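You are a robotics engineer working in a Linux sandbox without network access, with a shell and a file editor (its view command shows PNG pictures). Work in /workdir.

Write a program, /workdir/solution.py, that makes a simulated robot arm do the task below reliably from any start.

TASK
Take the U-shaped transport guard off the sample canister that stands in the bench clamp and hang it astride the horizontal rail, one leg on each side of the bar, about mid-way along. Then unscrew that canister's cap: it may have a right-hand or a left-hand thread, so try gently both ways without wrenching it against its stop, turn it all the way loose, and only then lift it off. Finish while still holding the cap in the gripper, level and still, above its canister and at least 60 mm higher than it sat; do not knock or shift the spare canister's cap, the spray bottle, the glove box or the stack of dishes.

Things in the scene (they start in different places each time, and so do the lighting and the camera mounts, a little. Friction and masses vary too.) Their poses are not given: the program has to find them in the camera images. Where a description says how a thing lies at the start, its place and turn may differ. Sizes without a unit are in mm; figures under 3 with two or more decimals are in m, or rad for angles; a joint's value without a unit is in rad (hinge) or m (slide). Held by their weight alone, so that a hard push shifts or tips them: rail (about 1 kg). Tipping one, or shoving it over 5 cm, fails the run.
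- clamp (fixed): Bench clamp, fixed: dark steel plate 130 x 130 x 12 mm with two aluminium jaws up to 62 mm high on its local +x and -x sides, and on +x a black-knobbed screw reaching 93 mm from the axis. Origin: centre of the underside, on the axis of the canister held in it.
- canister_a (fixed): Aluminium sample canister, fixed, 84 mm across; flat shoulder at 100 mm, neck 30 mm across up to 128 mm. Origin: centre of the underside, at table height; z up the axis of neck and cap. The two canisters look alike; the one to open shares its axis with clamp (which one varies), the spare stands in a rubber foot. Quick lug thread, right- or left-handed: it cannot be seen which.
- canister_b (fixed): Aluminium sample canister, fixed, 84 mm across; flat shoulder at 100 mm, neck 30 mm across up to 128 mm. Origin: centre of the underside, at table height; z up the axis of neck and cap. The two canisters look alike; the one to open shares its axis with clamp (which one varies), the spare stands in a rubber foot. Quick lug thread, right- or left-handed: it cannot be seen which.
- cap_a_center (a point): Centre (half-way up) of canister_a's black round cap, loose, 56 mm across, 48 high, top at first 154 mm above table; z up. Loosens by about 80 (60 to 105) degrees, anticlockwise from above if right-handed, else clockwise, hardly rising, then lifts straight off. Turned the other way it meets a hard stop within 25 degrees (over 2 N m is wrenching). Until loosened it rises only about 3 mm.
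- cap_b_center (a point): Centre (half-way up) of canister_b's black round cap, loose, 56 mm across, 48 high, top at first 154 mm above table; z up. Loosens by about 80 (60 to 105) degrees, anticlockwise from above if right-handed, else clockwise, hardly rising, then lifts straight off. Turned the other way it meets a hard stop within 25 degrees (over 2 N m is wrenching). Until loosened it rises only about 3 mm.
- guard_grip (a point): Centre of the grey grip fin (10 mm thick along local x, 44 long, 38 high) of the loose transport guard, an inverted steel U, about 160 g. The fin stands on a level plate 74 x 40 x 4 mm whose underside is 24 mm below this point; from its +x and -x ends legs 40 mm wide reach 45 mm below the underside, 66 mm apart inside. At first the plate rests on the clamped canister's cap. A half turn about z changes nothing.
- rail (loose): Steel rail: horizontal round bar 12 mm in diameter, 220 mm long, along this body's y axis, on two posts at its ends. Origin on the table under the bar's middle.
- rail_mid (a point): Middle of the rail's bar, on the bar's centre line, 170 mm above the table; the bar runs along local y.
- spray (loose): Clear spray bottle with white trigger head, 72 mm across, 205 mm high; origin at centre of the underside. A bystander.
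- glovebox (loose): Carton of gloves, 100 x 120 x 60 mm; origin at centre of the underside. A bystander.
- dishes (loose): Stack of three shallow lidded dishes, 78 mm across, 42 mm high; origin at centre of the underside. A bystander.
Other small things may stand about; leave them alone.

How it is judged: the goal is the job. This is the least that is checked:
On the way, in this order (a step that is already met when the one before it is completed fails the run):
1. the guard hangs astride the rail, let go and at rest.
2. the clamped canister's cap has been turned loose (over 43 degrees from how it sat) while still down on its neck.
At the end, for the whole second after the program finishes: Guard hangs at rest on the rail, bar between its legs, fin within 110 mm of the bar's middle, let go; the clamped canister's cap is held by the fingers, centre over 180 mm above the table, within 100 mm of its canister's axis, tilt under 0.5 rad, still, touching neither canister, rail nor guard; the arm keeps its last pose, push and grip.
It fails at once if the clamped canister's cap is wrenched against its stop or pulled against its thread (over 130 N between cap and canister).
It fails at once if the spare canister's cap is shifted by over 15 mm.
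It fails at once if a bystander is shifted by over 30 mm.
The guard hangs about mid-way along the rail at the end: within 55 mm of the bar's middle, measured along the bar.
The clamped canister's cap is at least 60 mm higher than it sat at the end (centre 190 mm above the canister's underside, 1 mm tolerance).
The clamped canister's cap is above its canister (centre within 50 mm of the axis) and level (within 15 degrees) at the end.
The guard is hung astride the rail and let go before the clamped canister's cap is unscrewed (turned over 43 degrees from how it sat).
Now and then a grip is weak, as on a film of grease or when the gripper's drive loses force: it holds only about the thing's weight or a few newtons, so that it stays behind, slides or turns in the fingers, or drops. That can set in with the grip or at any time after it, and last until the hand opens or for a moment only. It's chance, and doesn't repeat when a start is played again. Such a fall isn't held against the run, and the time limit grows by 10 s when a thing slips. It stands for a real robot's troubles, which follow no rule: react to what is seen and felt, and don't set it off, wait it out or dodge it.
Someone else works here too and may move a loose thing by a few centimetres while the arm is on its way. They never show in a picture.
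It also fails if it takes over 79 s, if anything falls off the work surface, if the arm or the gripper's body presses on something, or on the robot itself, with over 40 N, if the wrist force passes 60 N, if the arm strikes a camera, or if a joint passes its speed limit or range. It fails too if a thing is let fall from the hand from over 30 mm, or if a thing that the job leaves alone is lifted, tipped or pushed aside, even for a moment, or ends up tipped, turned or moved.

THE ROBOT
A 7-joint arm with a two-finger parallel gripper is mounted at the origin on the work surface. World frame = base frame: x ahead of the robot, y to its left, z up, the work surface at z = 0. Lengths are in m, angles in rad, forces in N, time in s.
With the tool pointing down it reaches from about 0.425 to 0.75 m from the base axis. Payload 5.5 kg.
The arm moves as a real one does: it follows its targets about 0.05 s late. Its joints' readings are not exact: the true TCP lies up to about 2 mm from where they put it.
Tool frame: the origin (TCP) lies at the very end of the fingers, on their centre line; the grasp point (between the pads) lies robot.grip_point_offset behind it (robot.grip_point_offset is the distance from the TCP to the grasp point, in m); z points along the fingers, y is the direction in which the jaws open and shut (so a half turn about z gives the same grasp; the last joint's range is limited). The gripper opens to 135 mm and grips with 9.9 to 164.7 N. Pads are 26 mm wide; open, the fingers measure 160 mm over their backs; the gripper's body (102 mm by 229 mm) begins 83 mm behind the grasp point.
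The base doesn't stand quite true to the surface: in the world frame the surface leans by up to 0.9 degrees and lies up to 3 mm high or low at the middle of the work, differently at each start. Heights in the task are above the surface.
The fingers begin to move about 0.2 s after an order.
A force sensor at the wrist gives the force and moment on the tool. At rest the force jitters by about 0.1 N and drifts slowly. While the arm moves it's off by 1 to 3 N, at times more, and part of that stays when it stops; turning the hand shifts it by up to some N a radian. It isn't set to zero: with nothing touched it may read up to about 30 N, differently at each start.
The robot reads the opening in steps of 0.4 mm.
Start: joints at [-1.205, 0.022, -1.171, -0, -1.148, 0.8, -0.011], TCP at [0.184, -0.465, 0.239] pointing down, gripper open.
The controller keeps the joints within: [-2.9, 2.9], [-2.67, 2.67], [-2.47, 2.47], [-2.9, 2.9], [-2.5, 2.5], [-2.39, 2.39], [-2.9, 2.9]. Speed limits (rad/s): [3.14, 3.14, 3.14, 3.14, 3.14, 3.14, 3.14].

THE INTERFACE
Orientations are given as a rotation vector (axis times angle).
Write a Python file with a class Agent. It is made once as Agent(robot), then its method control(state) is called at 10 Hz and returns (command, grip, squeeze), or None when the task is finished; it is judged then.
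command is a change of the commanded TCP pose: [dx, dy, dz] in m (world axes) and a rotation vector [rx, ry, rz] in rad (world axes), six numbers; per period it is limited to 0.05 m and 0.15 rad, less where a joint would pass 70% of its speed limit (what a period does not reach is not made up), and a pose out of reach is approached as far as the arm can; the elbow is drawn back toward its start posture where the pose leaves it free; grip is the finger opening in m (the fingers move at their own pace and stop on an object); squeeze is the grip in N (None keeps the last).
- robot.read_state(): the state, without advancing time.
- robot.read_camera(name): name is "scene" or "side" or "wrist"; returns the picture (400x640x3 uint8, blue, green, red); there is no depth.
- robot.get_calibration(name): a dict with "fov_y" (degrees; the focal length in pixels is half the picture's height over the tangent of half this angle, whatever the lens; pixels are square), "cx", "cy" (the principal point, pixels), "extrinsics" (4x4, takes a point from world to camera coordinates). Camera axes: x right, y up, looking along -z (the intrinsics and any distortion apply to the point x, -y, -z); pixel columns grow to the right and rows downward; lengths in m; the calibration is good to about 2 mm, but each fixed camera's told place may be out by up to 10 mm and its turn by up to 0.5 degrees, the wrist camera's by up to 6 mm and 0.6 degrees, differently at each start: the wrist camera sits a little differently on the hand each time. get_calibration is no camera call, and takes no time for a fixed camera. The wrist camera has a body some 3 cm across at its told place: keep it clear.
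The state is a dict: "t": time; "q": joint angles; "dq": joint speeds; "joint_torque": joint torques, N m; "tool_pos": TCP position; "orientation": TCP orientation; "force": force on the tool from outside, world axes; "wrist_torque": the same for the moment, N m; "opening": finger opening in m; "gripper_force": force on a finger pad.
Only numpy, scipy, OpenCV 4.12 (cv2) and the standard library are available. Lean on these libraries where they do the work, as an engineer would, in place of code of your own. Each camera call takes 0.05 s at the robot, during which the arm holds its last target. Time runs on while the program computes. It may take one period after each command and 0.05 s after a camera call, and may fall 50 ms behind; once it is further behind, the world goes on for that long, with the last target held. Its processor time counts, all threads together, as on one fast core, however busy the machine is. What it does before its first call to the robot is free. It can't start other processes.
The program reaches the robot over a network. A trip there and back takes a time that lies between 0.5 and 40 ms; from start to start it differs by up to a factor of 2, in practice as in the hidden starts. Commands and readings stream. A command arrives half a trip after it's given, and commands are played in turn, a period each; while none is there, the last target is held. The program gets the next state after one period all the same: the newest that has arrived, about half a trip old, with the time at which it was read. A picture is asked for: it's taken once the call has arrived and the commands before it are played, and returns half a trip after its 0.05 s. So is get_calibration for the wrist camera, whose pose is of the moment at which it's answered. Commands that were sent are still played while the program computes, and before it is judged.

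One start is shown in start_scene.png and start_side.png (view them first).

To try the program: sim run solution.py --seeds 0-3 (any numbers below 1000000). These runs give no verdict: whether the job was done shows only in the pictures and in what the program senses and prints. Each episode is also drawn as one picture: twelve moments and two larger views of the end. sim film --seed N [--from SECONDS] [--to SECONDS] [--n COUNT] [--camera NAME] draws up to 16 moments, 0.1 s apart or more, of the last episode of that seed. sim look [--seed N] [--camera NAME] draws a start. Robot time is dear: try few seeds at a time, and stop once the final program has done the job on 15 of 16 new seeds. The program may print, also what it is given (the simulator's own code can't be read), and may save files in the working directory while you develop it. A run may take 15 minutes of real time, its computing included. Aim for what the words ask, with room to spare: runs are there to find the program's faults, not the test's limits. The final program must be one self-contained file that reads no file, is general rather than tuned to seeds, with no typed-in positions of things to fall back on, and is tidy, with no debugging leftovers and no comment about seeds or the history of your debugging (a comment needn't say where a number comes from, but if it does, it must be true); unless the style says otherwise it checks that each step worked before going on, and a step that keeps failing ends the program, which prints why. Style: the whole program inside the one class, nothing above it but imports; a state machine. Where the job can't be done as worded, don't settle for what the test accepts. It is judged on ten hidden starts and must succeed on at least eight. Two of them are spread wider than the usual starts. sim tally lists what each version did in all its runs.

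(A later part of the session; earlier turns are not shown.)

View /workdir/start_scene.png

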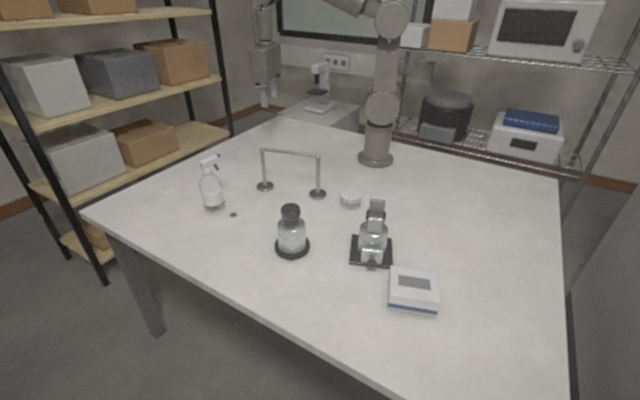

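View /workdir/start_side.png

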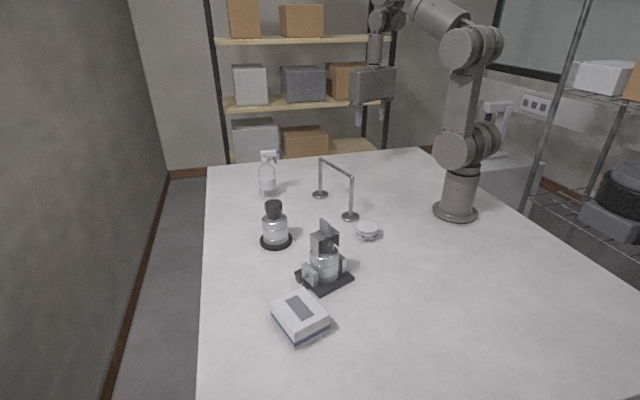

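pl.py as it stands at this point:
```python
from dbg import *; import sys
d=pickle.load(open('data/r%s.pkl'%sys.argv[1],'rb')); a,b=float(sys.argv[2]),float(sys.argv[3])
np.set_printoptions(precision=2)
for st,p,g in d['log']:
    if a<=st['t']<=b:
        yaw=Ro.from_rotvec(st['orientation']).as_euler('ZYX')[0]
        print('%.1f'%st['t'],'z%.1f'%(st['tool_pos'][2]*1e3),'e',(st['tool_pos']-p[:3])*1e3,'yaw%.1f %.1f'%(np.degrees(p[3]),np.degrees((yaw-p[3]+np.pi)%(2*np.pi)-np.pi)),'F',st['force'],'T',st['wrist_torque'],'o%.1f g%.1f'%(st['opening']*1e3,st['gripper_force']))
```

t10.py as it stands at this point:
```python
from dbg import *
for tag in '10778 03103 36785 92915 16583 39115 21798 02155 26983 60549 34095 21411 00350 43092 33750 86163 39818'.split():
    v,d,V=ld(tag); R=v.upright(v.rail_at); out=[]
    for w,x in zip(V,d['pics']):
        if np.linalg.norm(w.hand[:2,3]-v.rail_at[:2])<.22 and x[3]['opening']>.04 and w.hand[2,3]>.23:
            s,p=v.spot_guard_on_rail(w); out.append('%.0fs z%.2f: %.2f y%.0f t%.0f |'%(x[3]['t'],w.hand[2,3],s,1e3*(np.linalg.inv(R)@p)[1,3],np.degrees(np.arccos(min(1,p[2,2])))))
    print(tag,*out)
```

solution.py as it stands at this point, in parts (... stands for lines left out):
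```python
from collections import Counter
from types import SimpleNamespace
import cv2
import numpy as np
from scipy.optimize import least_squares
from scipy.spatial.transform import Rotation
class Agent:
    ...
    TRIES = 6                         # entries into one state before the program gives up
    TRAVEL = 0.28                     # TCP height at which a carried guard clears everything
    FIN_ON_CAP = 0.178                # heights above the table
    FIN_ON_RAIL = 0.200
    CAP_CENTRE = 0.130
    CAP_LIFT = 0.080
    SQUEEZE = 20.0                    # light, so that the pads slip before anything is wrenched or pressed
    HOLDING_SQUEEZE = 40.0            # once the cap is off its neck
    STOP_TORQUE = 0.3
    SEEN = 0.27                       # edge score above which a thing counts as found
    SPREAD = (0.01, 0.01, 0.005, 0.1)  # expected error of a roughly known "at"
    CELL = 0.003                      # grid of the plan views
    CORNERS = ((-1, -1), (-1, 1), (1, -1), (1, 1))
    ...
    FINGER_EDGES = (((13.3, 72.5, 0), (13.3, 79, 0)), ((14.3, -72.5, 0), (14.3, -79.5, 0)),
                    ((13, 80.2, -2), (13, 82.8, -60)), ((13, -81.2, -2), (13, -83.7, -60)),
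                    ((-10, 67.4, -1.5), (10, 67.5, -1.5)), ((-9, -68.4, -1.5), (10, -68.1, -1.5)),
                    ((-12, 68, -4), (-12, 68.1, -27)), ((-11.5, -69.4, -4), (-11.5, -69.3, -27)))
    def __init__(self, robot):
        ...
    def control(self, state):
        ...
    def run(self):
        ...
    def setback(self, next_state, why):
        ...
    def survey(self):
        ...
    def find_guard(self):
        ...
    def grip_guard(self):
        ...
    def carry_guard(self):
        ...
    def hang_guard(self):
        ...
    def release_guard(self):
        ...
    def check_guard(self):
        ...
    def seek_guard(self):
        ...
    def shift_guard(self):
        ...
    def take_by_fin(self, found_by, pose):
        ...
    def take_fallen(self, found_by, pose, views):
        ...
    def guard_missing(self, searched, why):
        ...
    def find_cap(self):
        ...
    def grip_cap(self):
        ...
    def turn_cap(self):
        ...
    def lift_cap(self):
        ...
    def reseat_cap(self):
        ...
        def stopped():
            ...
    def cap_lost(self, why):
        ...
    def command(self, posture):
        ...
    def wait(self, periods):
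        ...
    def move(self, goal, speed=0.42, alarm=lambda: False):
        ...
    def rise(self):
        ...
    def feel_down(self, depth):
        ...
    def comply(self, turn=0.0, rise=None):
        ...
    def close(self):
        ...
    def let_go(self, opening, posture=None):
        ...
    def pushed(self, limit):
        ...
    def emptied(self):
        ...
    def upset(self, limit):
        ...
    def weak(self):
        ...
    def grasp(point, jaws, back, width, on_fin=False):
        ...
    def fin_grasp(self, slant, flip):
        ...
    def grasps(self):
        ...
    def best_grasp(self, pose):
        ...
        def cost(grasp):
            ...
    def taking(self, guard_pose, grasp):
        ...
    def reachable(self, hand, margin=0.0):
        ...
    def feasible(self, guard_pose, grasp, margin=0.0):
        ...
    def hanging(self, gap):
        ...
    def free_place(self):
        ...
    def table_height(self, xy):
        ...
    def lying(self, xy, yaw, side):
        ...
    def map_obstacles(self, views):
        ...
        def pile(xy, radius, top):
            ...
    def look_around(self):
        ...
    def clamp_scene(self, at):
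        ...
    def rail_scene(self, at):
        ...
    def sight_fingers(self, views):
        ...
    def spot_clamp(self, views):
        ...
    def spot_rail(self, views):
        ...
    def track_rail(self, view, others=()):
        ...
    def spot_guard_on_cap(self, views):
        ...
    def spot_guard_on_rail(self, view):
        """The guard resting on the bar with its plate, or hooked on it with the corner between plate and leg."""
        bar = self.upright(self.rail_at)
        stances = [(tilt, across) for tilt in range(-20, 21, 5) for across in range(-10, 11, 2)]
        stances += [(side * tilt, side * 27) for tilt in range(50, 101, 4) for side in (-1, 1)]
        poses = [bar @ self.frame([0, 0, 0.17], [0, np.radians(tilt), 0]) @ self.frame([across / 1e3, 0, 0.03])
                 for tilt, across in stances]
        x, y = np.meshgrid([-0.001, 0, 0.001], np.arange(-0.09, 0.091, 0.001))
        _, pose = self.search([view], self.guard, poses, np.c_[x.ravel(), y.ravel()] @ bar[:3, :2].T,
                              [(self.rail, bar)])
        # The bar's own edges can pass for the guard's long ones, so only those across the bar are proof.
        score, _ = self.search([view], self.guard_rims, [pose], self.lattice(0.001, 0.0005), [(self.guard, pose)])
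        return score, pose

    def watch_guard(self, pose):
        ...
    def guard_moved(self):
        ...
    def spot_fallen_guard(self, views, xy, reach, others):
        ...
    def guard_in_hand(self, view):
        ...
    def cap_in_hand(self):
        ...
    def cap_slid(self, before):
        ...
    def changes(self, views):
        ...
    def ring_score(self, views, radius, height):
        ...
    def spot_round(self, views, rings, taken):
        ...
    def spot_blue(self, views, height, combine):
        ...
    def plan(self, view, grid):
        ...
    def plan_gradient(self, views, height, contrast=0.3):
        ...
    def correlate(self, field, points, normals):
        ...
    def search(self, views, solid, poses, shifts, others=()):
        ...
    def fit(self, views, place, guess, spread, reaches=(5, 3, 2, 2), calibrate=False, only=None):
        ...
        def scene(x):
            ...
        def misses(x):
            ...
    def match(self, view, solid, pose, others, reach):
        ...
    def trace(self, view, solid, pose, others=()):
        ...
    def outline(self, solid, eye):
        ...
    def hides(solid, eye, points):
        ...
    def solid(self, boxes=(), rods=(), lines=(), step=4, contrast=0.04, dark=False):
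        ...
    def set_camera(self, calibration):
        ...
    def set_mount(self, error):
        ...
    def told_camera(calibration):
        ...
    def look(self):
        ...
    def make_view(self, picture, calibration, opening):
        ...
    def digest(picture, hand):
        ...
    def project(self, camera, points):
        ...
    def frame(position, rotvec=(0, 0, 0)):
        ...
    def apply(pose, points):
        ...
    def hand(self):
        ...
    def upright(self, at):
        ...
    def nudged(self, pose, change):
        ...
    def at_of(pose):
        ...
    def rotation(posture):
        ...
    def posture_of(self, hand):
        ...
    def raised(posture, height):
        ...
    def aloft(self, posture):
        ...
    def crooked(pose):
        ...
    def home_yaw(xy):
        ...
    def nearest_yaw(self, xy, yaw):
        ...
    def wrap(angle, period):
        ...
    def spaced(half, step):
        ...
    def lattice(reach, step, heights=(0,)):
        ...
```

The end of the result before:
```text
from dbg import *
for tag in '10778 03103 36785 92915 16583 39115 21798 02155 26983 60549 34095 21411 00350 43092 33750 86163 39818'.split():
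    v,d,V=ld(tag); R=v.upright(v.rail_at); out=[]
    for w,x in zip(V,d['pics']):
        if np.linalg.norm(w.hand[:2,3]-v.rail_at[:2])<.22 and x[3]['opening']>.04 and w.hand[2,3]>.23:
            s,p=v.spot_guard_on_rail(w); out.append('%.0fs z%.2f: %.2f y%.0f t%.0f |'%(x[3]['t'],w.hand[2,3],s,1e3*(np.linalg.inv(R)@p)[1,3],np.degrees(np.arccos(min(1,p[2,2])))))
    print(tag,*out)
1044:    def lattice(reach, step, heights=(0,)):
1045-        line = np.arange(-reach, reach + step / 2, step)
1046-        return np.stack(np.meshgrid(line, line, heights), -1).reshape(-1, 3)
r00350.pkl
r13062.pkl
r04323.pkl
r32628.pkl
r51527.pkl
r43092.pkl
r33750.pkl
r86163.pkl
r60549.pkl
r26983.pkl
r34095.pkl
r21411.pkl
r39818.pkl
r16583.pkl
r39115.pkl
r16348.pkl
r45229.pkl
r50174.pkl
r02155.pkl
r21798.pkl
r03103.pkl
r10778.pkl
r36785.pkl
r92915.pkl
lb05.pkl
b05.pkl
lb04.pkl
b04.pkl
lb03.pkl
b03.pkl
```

```bash
cd /workdir && sed -i 's/range(-20, 21, 5) for across in range(-10, 11, 2)/range(-15, 16, 5) for across in range(-9, 10, 3)/' solution.py && cat solution.py tail.py > dev.py && sed -i "s/for tag in '/for tag in '51527 32628 13062 /; s/s,p=v.spot/t0=time.process_time(); s,p=v.spot/; s/print(tag,\*out)/print(tag,*out,'%.2f'%(time.process_time()-t0))/" t10.py && python3 t10.py; python3 pl.py 13062 8 30 | head -120
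```

```text
51527 2s z0.43: 0.14 y-70 t10 | 19s z0.26: 0.50 y-6 t66 | 22s z0.43: 0.74 y-5 t62 | 27s z0.25: 0.73 y-5 t66 | 28s z0.25: 0.59 y-5 t66 | 31s z0.26: 0.47 y-5 t74 | 33s z0.43: 0.69 y-6 t62 | 39s z0.25: 0.71 y-5 t66 | 40s z0.25: 0.60 y-5 t70 | 48s z0.43: 0.73 y-5 t62 | 53s z0.25: 0.74 y-5 t66 | 54s z0.25: 0.60 y-5 t66 | 63s z0.43: 0.10 y-72 t10 | 68s z0.25: 0.28 y65 t10 | 69s z0.25: 0.25 y30 t15 | 0.52
32628 4s z0.43: 0.08 y72 t5 | 24s z0.26: 0.54 y-12 t70 | 29s z0.43: 0.88 y-9 t70 | 32s z0.25: 0.51 y-9 t78 | 32s z0.25: 0.52 y-9 t82 | 35s z0.26: 0.59 y-11 t74 | 40s z0.43: 0.86 y-10 t70 | 42s z0.25: 0.25 y-10 t94 | 43s z0.25: 0.54 y-9 t78 | 50s z0.43: 0.89 y-9 t70 | 53s z0.25: 0.41 y-9 t82 | 53s z0.25: 0.62 y-9 t78 | 56s z0.26: 0.58 y-11 t74 | 64s z0.43: 0.88 y-9 t74 | 67s z0.25: 0.55 y-8 t78 | 67s z0.25: 0.60 y-10 t74 | 70s z0.26: 0.55 y-11 t70 | 0.49
13062 4s z0.43: -0.13 y50 t15 | 46s z0.27: 0.44 y-5 t0 | 0.53
10778 4s z0.43: 0.05 y-1 t50 | 21s z0.25: 0.65 y2 t0 | 21s z0.25: 0.69 y2 t0 | 0.54
03103 2s z0.43: 0.04 y44 t0 | 21s z0.24: 0.58 y-8 t0 | 22s z0.24: 0.63 y-9 t0 | 0.59
36785 2s z0.43: 0.33 y74 t5 | 20s z0.24: 0.68 y-2 t0 | 20s z0.24: 0.60 y-2 t0 | 0.51
92915 2s z0.43: 0.20 y-80 t5 | 18s z0.25: 0.76 y-3 t5 | 18s z0.25: 0.77 y-3 t5 | 0.54
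16583 4s z0.43: -0.04 y30 t10 | 21s z0.26: 0.64 y-4 t0 | 0.54
39115 2s z0.43: 0.19 y-54 t5 | 19s z0.26: 0.76 y-1 t5 | 0.53
21798 4s z0.43: 0.14 y26 t15 | 21s z0.25: 0.81 y-2 t0 | 21s z0.25: 0.82 y-2 t0 | 0.59
02155 2s z0.43: 0.09 y-53 t15 | 22s z0.25: 0.67 y-1 t0 | 22s z0.25: 0.71 y0 t0 | 0.59
26983 2s z0.43: 0.01 y-27 t10 | 14s z0.43: 0.07 y37 t10 | 20s z0.24: -0.00 y73 t15 | 54s z0.26: 0.68 y-7 t0 | 0.75
60549 2s z0.43: 0.09 y47 t5 | 14s z0.43: 0.18 y-66 t5 | 19s z0.24: 0.14 y38 t10 | 20s z0.24: 0.06 y-45 t15 | 55s z0.26: 0.62 y-2 t0 | 0.67
34095 4s z0.43: 0.05 y33 t5 | 17s z0.43: 0.06 y33 t5 | 55s z0.26: 0.72 y-7 t0 | 0.70
21411 4s z0.43: 0.15 y55 t86 | 17s z0.43: 0.14 y54 t86 | 38s z0.26: 0.75 y2 t0 | 0.73
00350 2s z0.43: -0.08 y74 t15 | 20s z0.26: 0.73 y-1 t0 | 0.53
43092 4s z0.43: -0.01 y-63 t10 | 24s z0.26: 0.64 y2 t0 | 0.54
33750 4s z0.43: 0.02 y-23 t10 | 20s z0.27: 0.61 y-9 t0 | 0.51
86163 4s z0.43: 0.09 y-67 t5 | 22s z0.26: 0.60 y2 t0 | 0.53
39818 4s z0.43: -0.13 y82 t5 | 18s z0.43: -0.09 y68 t5 | 21s z0.24: -0.05 y42 t5 | 35s z0.26: 0.45 y0 t0 | 0.46
8.0 z236.0 e [ 1.73 -0.02  6.62] yaw104.9 10.9 F [-1.37 -1.32  4.62] T [-0.12 -0.01 -0.06] o59.9 g0.0
8.1 z232.5 e [ 1.66 -0.02  5.63] yaw100.2 9.0 F [-1.82 -1.48  3.48] T [-0.1  -0.01 -0.07] o59.9 g0.0
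8.2 z229.6 e [ 1.57 -0.01  4.31] yaw97.1 6.5 F [-1.6  -2.19  3.11] T [-0.12  0.   -0.07] o59.9 g0.0
8.3 z227.4 e [ 1.46 -0.01  2.68] yaw96.0 3.4 F [-1.51 -2.06  3.17] T [-0.12  0.01 -0.06] o59.9 g0.0
8.4 z226.1 e [ 1.36 -0.01  1.37] yaw96.0 1.0 F [-1.38 -2.01  3.57] T [-0.12 -0.01 -0.06] o59.9 g0.0
8.5 z225.6 e [1.1  0.07 0.85] yaw96.0 0.1 F [-1.64 -1.62  3.3 ] T [-0.11  0.   -0.06] o59.9 g0.0
8.6 z225.5 e [0.8  0.18 2.  ] yaw96.0 0.1 F [-1.59 -1.64  3.4 ] T [-0.11  0.   -0.03] o59.9 g0.0
9.3 z225.0 e [-0.19 -0.38  4.94] yaw96.1 -0.1 F [-2.13 -1.37  3.81] T [-0.08  0.11 -0.04] o59.9 g0.0
9.4 z223.1 e [ 0.41 -0.53  8.33] yaw96.2 -0.2 F [-1.53 -1.52  4.23] T [-0.12  0.   -0.05] o59.9 g0.0
9.5 z219.0 e [-0.   -0.32 10.74] yaw96.3 -0.3 F [-1.96 -1.8   3.92] T [-0.11  0.03 -0.04] o59.9 g0.0
9.6 z213.2 e [-0.29 -0.14 12.38] yaw96.4 -0.4 F [-1.46 -1.87  3.8 ] T [-0.11  0.   -0.05] o59.9 g0.0
9.7 z206.3 e [-0.76  0.11 13.26] yaw96.5 -0.3 F [-1.52 -1.87  3.92] T [-0.11  0.01 -0.04] o59.9 g0.0
9.8 z198.5 e [-1.54  0.14 13.39] yaw96.6 -0.3 F [-2.21 -2.13  3.62] T [-0.1   0.   -0.07] o59.9 g0.0
9.9 z190.5 e [-2.33  0.32 12.79] yaw96.7 -0.3 F [-1.73 -1.49  2.67] T [-0.09  0.04 -0.05] o59.9 g0.0
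10.0 z182.9 e [-1.46  0.   11.73] yaw96.8 -0.2 F [-1.29 -1.15  3.52] T [-0.12 -0.01 -0.05] o59.9 g0.0
10.1 z175.9 e [-0.85 -0.21  9.9 ] yaw96.9 -0.2 F [-1.42 -2.31  3.28] T [-0.12  0.   -0.06] o59.9 g0.0
10.2 z169.8 e [-0.56 -0.3   7.27] yaw97.0 -0.1 F [-1.76 -1.64  3.03] T [-0.11 -0.   -0.05] o59.9 g0.0
10.3 z165.2 e [-0.34 -0.4   3.89] yaw97.0 -0.1 F [-1.63 -1.41  3.55] T [-0.12  0.   -0.05] o59.9 g0.0
10.4 z162.5 e [-0.2  -0.47  1.19] yaw97.0 -0.0 F [-1.78 -1.71  3.4 ] T [-0.12 -0.   -0.05] o59.9 g0.0
10.5 z161.7 e [-0.08 -0.51  0.47] yaw97.0 -0.0 F [-1.64 -1.69  3.42] T [-0.11  0.   -0.05] o59.9 g0.0
10.6 z161.7 e [ 0.03 -0.55  0.47] yaw97.0 -0.0 F [-1.87 -1.82  3.49] T [-0.11  0.01 -0.06] o59.9 g0.0
10.8 z161.7 e [ 0.12 -0.58  0.47] yaw97.0 -0.0 F [-1.66 -1.89  3.53] T [-0.12  0.01 -0.05] o59.9 g0.0
10.9 z161.8 e [ 0.12 -0.58  0.48] yaw97.0 -0.0 F [-1.64 -1.78  3.64] T [-0.12  0.01 -0.06] o59.9 g0.0
11.0 z161.8 e [ 0.12 -0.58  0.47] yaw97.0 -0.0 F [-1.64 -1.75  3.76] T [-0.12  0.01 -0.05] o51.6 g0.0
11.1 z161.8 e [ 0.55 -0.73  0.48] yaw97.0 -0.0 F [-1.9  -1.54  3.73] T [-0.12  0.02 -0.05] o33.2 g0.0
11.2 z161.8 e [ 0.86 -0.84  0.48] yaw97.0 -0.0 F [-1.58 -1.85  3.82] T [-0.12  0.01 -0.05] o13.2 g0.0
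11.3 z161.7 e [ 0.87 -0.85  0.47] yaw97.0 -0.0 F [-1.37 -2.06  2.69] T [-0.13 -0.05 -0.05] o9.8 g20.0
11.4 z161.7 e [ 0.75 -0.8  -1.87] yaw97.0 -0.0 F [-0.99 -1.94  3.47] T [-0.14 -0.14 -0.05] o9.8 g20.0
11.5 z161.6 e [ 0.02 -0.54 -8.43] yaw97.0 -0.0 F [-0.79 -2.18  5.02] T [-0.19 -0.33 -0.05] o9.8 g20.0
11.6 z164.5 e [  0.96  -0.87 -15.37] yaw97.0 -0.0 F [-2.29 -1.24  1.15] T [-0.07  0.1  -0.05] o9.8 g20.0
11.7 z173.2 e [  2.56  -1.44 -18.85] yaw97.0 -0.0 F [-0.9  -1.97  1.45] T [-0.12 -0.03 -0.04] o9.8 g20.0
11.8 z185.1 e [  1.59  -1.09 -20.81] yaw97.0 -0.0 F [-1.78 -2.23  1.06] T [-0.1   0.03 -0.05] o9.8 g20.0
11.9 z198.1 e [  1.23  -0.96 -22.54] yaw97.0 -0.0 F [-1.47 -1.81  1.57] T [-0.1   0.02 -0.04] o9.8 g20.0
12.0 z212.2 e [ 1.24 -0.96 -6.38] yaw97.0 -0.0 F [-1.78 -2.08  1.54] T [-0.11  0.01 -0.05] o9.8 g5.0
12.1 z222.7 e [ 1.31 -0.99  9.51] yaw97.0 -0.0 F [-1.83 -1.93  4.99] T [-0.1   0.03 -0.04] o9.8 g5.0
12.2 z221.5 e [ 0.61 -0.74 16.3 ] yaw97.0 -0.0 F [-1.4  -2.15  3.63] T [-0.12 -0.03 -0.06] o9.8 g5.0
12.3 z214.3 e [-1.31 -0.06 18.4 ] yaw97.0 -0.0 F [-2.04 -1.5   2.52] T [-0.1   0.04 -0.05] o9.8 g5.0
12.4 z203.5 e [-1.77  0.1  17.47] yaw97.0 -0.0 F [-1.73 -1.41  1.72] T [-0.11 -0.03 -0.03] o9.8 g5.0
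12.5 z191.8 e [-2.95  0.52 15.13] yaw97.0 0.0 F [-1.71 -1.49  1.57] T [-0.08  0.04 -0.04] o9.8 g5.0
12.6 z181.3 e [-2.12  0.22 12.54] yaw97.0 0.0 F [-1.16 -1.77  1.38] T [-0.11 -0.04 -0.05] o9.8 g5.0
12.7 z173.0 e [-1.34 -0.06  9.65] yaw97.0 0.0 F [-1.93 -1.8   2.22] T [-0.11 -0.01 -0.05] o9.8 g5.0
12.8 z166.4 e [-0.89 -0.22  5.13] yaw97.0 0.0 F [-1.56 -2.18  1.48] T [-0.11 -0.02 -0.04] o9.8 g5.0
12.9 z162.4 e [-0.56 -0.34  1.14] yaw97.0 0.0 F [-1.77 -1.73  1.33] T [-0.11 -0.01 -0.05] o9.8 g5.0
13.0 z161.6 e [-0.33 -0.42  0.28] yaw97.0 0.0 F [-1.93 -1.65  2.32] T [-0.09  0.03 -0.05] o9.8 g5.0
13.1 z161.7 e [-0.16 -0.48  0.41] yaw97.0 0.0 F [-1.67 -1.74  1.93] T [-0.1   0.   -0.05] o9.8 g5.0
13.2 z161.7 e [-0.1  -0.5   0.45] yaw97.0 0.0 F [-1.9  -1.74  1.83] T [-0.1  -0.   -0.05] o9.8 g5.0
13.3 z161.7 e [-0.07 -0.51  0.45] yaw97.0 0.0 F [-1.67 -1.9   1.86] T [-0.11 -0.01 -0.05] o9.8 g5.0
13.4 z161.7 e [-0.04 -0.52  0.46] yaw97.0 0.0 F [-1.52 -1.81  3.52] T [-0.12 -0.01 -0.05] o18.1 g5.0
13.5 z161.7 e [-0.04 -0.53 -4.64] yaw97.0 0.0 F [-1.61 -1.9   3.53] T [-0.11  0.   -0.05] o36.6 g5.0
13.6 z161.7 e [ -0.04  -0.53 -18.08] yaw97.0 0.0 F [-1.89 -1.84  2.55] T [-0.12  0.01 -0.05] o44.1 g5.0
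13.7 z168.2 e [  3.15  -1.64 -30.66] yaw97.0 0.0 F [-0.93 -2.1   1.48] T [-0.14 -0.09 -0.05] o44.9 g5.0
13.8 z185.4 e [  3.58  -1.79 -35.19] yaw97.0 0.0 F [-1.55 -1.64  3.14] T [-0.1   0.03 -0.04] o44.9 g5.0
13.9 z207.4 e [  3.99  -1.94 -35.01] yaw97.0 0.0 F [-1.92 -2.05  4.09] T [-0.11  0.02 -0.06] o44.9 g5.0
14.0 z230.0 e [  4.13  -1.97 -31.44] yaw97.0 0.0 F [-1.86 -2.04  3.58] T [-0.09  0.02 -0.04] o44.9 g5.0
14.1 z251.3 e [  4.04  -1.93 -23.61] yaw97.0 0.0 F [-1.79 -1.17  3.72] T [-0.09  0.03 -0.05] o44.9 g5.0
14.2 z268.9 e [  3.95  -1.89 -11.12] yaw97.0 0.0 F [-0.99 -1.67  4.43] T [-0.09  0.04 -0.05] o44.9 g5.0
14.3 z280.0 e [ 3.68 -1.79 -0.03] yaw97.0 0.0 F [-1.13 -1.54  4.73] T [-0.1   0.01 -0.03] o44.9 g5.0
14.4 z282.6 e [ 2.2  -1.26  2.59] yaw97.0 0.0 F [-1.36 -1.51  4.08] T [-0.09  0.03 -0.04] o44.9 g5.0
14.5 z281.4 e [ 1.21 -0.95  1.79] yaw98.1 -1.1 F [-1.16 -1.49  3.25] T [-0.11  0.02 -0.04] o44.9 g5.0
14.6 z280.7 e [ 0.61 -0.88  2.24] yaw101.1 -4.0 F [-1.41 -1.98  3.09] T [-0.11  0.01 -0.06] o44.9 g5.0
14.7 z280.3 e [ 0.22 -0.94  3.68] yaw105.7 -6.9 F [-1.39 -1.38  2.85] T [-0.1   0.01 -0.04] o44.9 g5.0
14.8 z280.3 e [-0.04 -1.1   5.9 ] yaw111.6 -9.2 F [-1.4 -1.6  3.2] T [-0.1  -0.   -0.05] o53.2 g5.0
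14.9 z279.9 e [-0.52 -1.22  8.05] yaw118.3 -11.0 F [-0.79 -2.16  3.93] T [-0.13 -0.06 -0.05] o59.2 g5.0
15.0 z277.3 e [-1.84 -1.06  8.28] yaw125.6 -12.2 F [-1.53 -1.65  3.38] T [-0.1  -0.01 -0.06] o59.9 g5.0
15.1 z274.1 e [-1.64 -1.46  7.9 ] yaw133.0 -12.8 F [-1.46 -1.69  3.23] T [-0.12 -0.04 -0.06] o59.9 g5.0
15.2 z270.6 e [-1.73 -1.74  7.21] yaw140.3 -12.8 F [-0.94 -1.98  3.3 ] T [-0.09 -0.04 -0.07] o59.9 g5.0
15.3 z267.2 e [-1.82 -2.    6.31] yaw147.0 -12.1 F [-1.01 -1.79  4.18] T [-0.1  -0.07 -0.06] o59.9 g5.0
15.4 z263.8 e [-1.92 -2.22  5.22] yaw152.8 -10.9 F [-1.5  -2.47  3.36] T [-0.09 -0.06 -0.07] o59.9 g5.0
15.5 z260.8 e [-2.01 -2.39  3.99] yaw157.5 -9.1 F [-0.8  -1.5   2.93] T [-0.11 -0.13 -0.06] o59.9 g5.0
15.6 z258.9 e [-2.04 -2.51  3.21] yaw160.5 -6.7 F [-1.42 -1.75  3.26] T [-0.09 -0.08 -0.06] o59.9 g5.0
15.7 z257.3 e [-2.01 -2.57  2.07] yaw161.6 -3.6 F [-1.22 -1.95  3.39] T [-0.08 -0.09 -0.07] o59.9 g5.0
15.8 z256.4 e [-1.95 -2.59  1.12] yaw161.6 -1.2 F [-1.51 -2.33  3.66] T [-0.08 -0.08 -0.09] o59.9 g5.0
15.9 z256.0 e [-1.25 -2.84  0.7 ] yaw161.6 -0.4 F [-1.5  -2.24  3.31] T [-0.08 -0.09 -0.07] o59.9 g5.0
16.0 z255.9 e [-1.07 -2.56  1.19] yaw160.5 0.8 F [-1.55 -2.31  3.52] T [-0.07 -0.07 -0.08] o59.9 g5.0
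16.4 z255.7 e [-0.06 -0.22  2.47] yaw157.4 4.1 F [-1.33 -2.27  3.03] T [-0.06 -0.06 -0.06] o59.9 g5.0
16.4 z254.9 e [ 0.13 -0.08  3.93] yaw152.7 7.0 F [-1.09 -1.99  3.59] T [-0.07 -0.06 -0.06] o59.9 g5.0
16.6 z253.2 e [0.21 0.04 5.09] yaw146.8 9.4 F [-1.71 -2.42  4.2 ] T [-0.08 -0.07 -0.07] o59.9 g5.0
16.6 z250.7 e [0.27 0.19 5.94] yaw139.9 11.2 F [-2.06 -1.6   3.5 ] T [-0.09 -0.06 -0.08] o59.9 g5.0
16.8 z247.7 e [0.3  0.36 6.48] yaw132.6 12.3 F [-1.92 -2.34  3.54] T [-0.09 -0.06 -0.07] o59.9 g5.0
16.9 z244.3 e [0.28 0.55 6.73] yaw125.0 12.9 F [-1.06 -2.05  4.11] T [-0.1  -0.06 -0.05] o59.9 g5.0
16.9 z240.7 e [0.22 0.75 6.67] yaw117.6 12.9 F [-1.37 -2.5   3.58] T [-0.11 -0.05 -0.06] o59.9 g5.0
17.1 z237.0 e [0.11 0.96 6.3 ] yaw110.8 12.2 F [-1.65 -2.45  3.24] T [-0.11 -0.03 -0.07] o59.9 g5.0
17.1 z233.5 e [-0.03  1.15  5.64] yaw104.9 11.0 F [-1.65 -1.88  3.5 ] T [-0.11 -0.02 -0.06] o59.9 g5.0
17.2 z230.2 e [-0.2   1.33  4.69] yaw100.2 9.1 F [-1.94 -1.74  3.32] T [-0.11 -0.01 -0.08] o59.9 g5.0
17.4 z227.5 e [-0.38  1.46  3.44] yaw97.1 6.6 F [-1.38 -1.84  3.02] T [-0.12 -0.01 -0.06] o59.9 g5.0
17.4 z225.4 e [-0.55  1.55  1.9 ] yaw96.0 3.6 F [-1.81 -1.92  3.18] T [-0.11 -0.   -0.05] o59.9 g5.0
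17.6 z224.2 e [-0.66  1.59  0.67] yaw96.0 1.1 F [-1.54 -1.14  3.42] T [-0.11  0.   -0.06] o59.9 g5.0
17.6 z223.8 e [-0.64  1.58  0.31] yaw96.0 0.2 F [-1.72 -1.49  3.07] T [-0.1   0.   -0.06] o59.9 g5.0
17.8 z223.9 e [-0.58  1.57  1.57] yaw96.0 0.2 F [-1.7  -1.43  3.17] T [-0.11  0.01 -0.04] o59.9 g5.0
18.4 z223.7 e [0.2  1.07 4.81] yaw96.0 0.1 F [-1.84 -1.    3.23] T [-0.09  0.05 -0.04] o59.9 g0.0
18.5 z221.7 e [0.44 0.68 7.99] yaw96.1 -0.0 F [-1.5  -1.54  3.89] T [-0.11  0.02 -0.05] o59.9 g0.0
18.6 z217.9 e [ 0.46  0.51 10.62] yaw96.1 -0.1 F [-1.12 -1.08  4.05] T [-0.11  0.01 -0.03] o59.9 g0.0
18.7 z212.2 e [ 0.42  0.44 12.32] yaw96.2 -0.2 F [-1.22 -1.57  4.2 ] T [-0.12  0.01 -0.03] o59.9 g0.0
18.8 z205.4 e [ 0.4   0.42 13.26] yaw96.2 -0.2 F [-1.28 -1.38  3.6 ] T [-0.11  0.   -0.03] o59.9 g0.0
18.9 z197.9 e [ 0.4   0.42 13.5 ] yaw96.3 -0.2 F [-1.17 -1.73  4.07] T [-0.12  0.   -0.03] o59.9 g0.0
19.0 z190.1 e [ 0.39  0.42 13.02] yaw96.3 -0.1 F [-1.1  -1.42  3.58] T [-0.11  0.01 -0.04] o59.9 g0.0
19.1 z182.4 e [ 0.39  0.41 11.82] yaw96.4 -0.1 F [-1.75 -1.37  3.21] T [-0.12  0.01 -0.03] o59.9 g0.0
19.2 z175.3 e [0.37 0.41 9.89] yaw96.4 -0.1 F [-1.37 -1.95  3.59] T [-0.11  0.01 -0.04] o59.9 g0.0
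19.3 z169.3 e [ 0.16 -0.13  7.27] yaw96.4 -0.1 F [-1.1  -2.    3.09] T [-0.12  0.01 -0.04] o59.9 g0.0
19.4 z164.7 e [ 0.06 -0.4   3.91] yaw96.4 -0.0 F [-1.41 -1.49  3.21] T [-0.11  0.01 -0.04] o59.9 g0.0
19.5 z162.0 e [ 0.04 -0.4   1.19] yaw96.4 -0.0 F [-1.64 -1.41  3.2 ] T [-0.11  0.   -0.06] o59.9 g0.0
19.6 z161.2 e [ 0.06 -0.41  0.44] yaw96.4 0.0 F [-1.45 -1.4   3.46] T [-0.11  0.01 -0.05] o59.9 g0.0
19.7 z161.3 e [ 0.14 -0.44  0.51] yaw96.4 0.0 F [-1.4  -1.63  3.55] T [-0.11  0.   -0.05] o59.9 g0.0
19.9 z161.3 e [ 0.19 -0.45  0.54] yaw96.4 0.0 F [-1.66 -1.73  3.48] T [-0.11  0.01 -0.05] o59.9 g0.0
20.0 z161.3 e [ 0.19 -0.45  0.54] yaw96.4 0.0 F [-1.43 -1.78  3.57] T [-0.11  0.01 -0.04] o59.9 g0.0
20.1 z161.3 e [ 0.19 -0.45  0.54] yaw96.4 0.0 F [-1.62 -1.69  3.55] T [-0.1   0.01 -0.05] o51.6 g0.0
20.2 z161.3 e [ 0.13 -0.63  0.54] yaw96.4 -0.0 F [-1.6  -1.77  3.59] T [-0.12  0.01 -0.05] o33.2 g0.0
20.3 z161.4 e [ 0.44 -0.9   0.59] yaw96.4 -0.0 F [-1.42 -1.98  3.78] T [-0.13 -0.01 -0.05] o13.2 g0.0
20.4 z161.4 e [ 0.58 -0.96  0.61] yaw96.4 -0.0 F [-1.39 -1.83  2.53] T [-0.11 -0.02 -0.04] o9.8 g20.0
20.5 z161.4 e [ 0.58 -0.96 -1.74] yaw96.4 -0.0 F [-1.51 -1.99  2.51] T [-0.1  -0.01 -0.04] o9.8 g20.0
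20.6 z161.4 e [ 0.57 -0.96  0.61] yaw96.4 -0.0 F [-1.53 -1.72  2.51] T [-0.1  -0.01 -0.04] o9.8 g12.2
20.7 z161.4 e [ 0.58 -0.96  0.61] yaw96.4 -0.0 F [-1.56 -1.88  2.49] T [-0.12 -0.01 -0.05] o9.8 g11.7
20.8 z161.4 e [ 0.58 -0.96  0.61] yaw96.4 -0.0 F [-1.55 -1.85  2.42] T [-0.11 -0.   -0.04] o9.8 g11.7
20.9 z161.4 e [ 0.57 -0.96  0.61] yaw96.4 -0.0 F [-1.59 -1.82  2.46] T [-0.11 -0.   -0.05] o9.8 g11.7
21.0 z161.4 e [ 0.58 -0.96  0.61] yaw96.4 -0.0 F [-1.53 -1.86  2.47] T [-0.11  0.   -0.04] o9.8 g11.7
21.1 z161.6 e [ 0.63 -0.98  0.78] yaw96.4 -0.0 F [-1.4  -1.92  2.72] T [-0.13 -0.01 -0.04] o9.8 g11.7
21.2 z161.9 e [ 0.7 -1.   1.1] yaw96.4 -0.0 F [-1.46 -1.66  3.46] T [-0.1   0.   -0.05] o18.1 g0.0
21.3 z162.0 e [ 0.9  -1.08 -3.93] yaw96.4 -0.0 F [-1.59 -1.84  3.06] T [-0.11 -0.01 -0.05] o36.6 g0.0
21.4 z162.0 e [  0.67  -0.99 -17.38] yaw96.4 -0.0 F [-0.72 -2.04  3.2 ] T [-0.13 -0.06 -0.04] o44.1 g0.0
21.5 z167.7 e [ -0.46  -0.59 -30.77] yaw96.4 -0.0 F [-2.21 -1.17  1.48] T [-0.09  0.05 -0.04] o44.9 g0.0
Exception ignored on flushing sys.stdout:
BrokenPipeError: [Errno 32] Broken pipe
```

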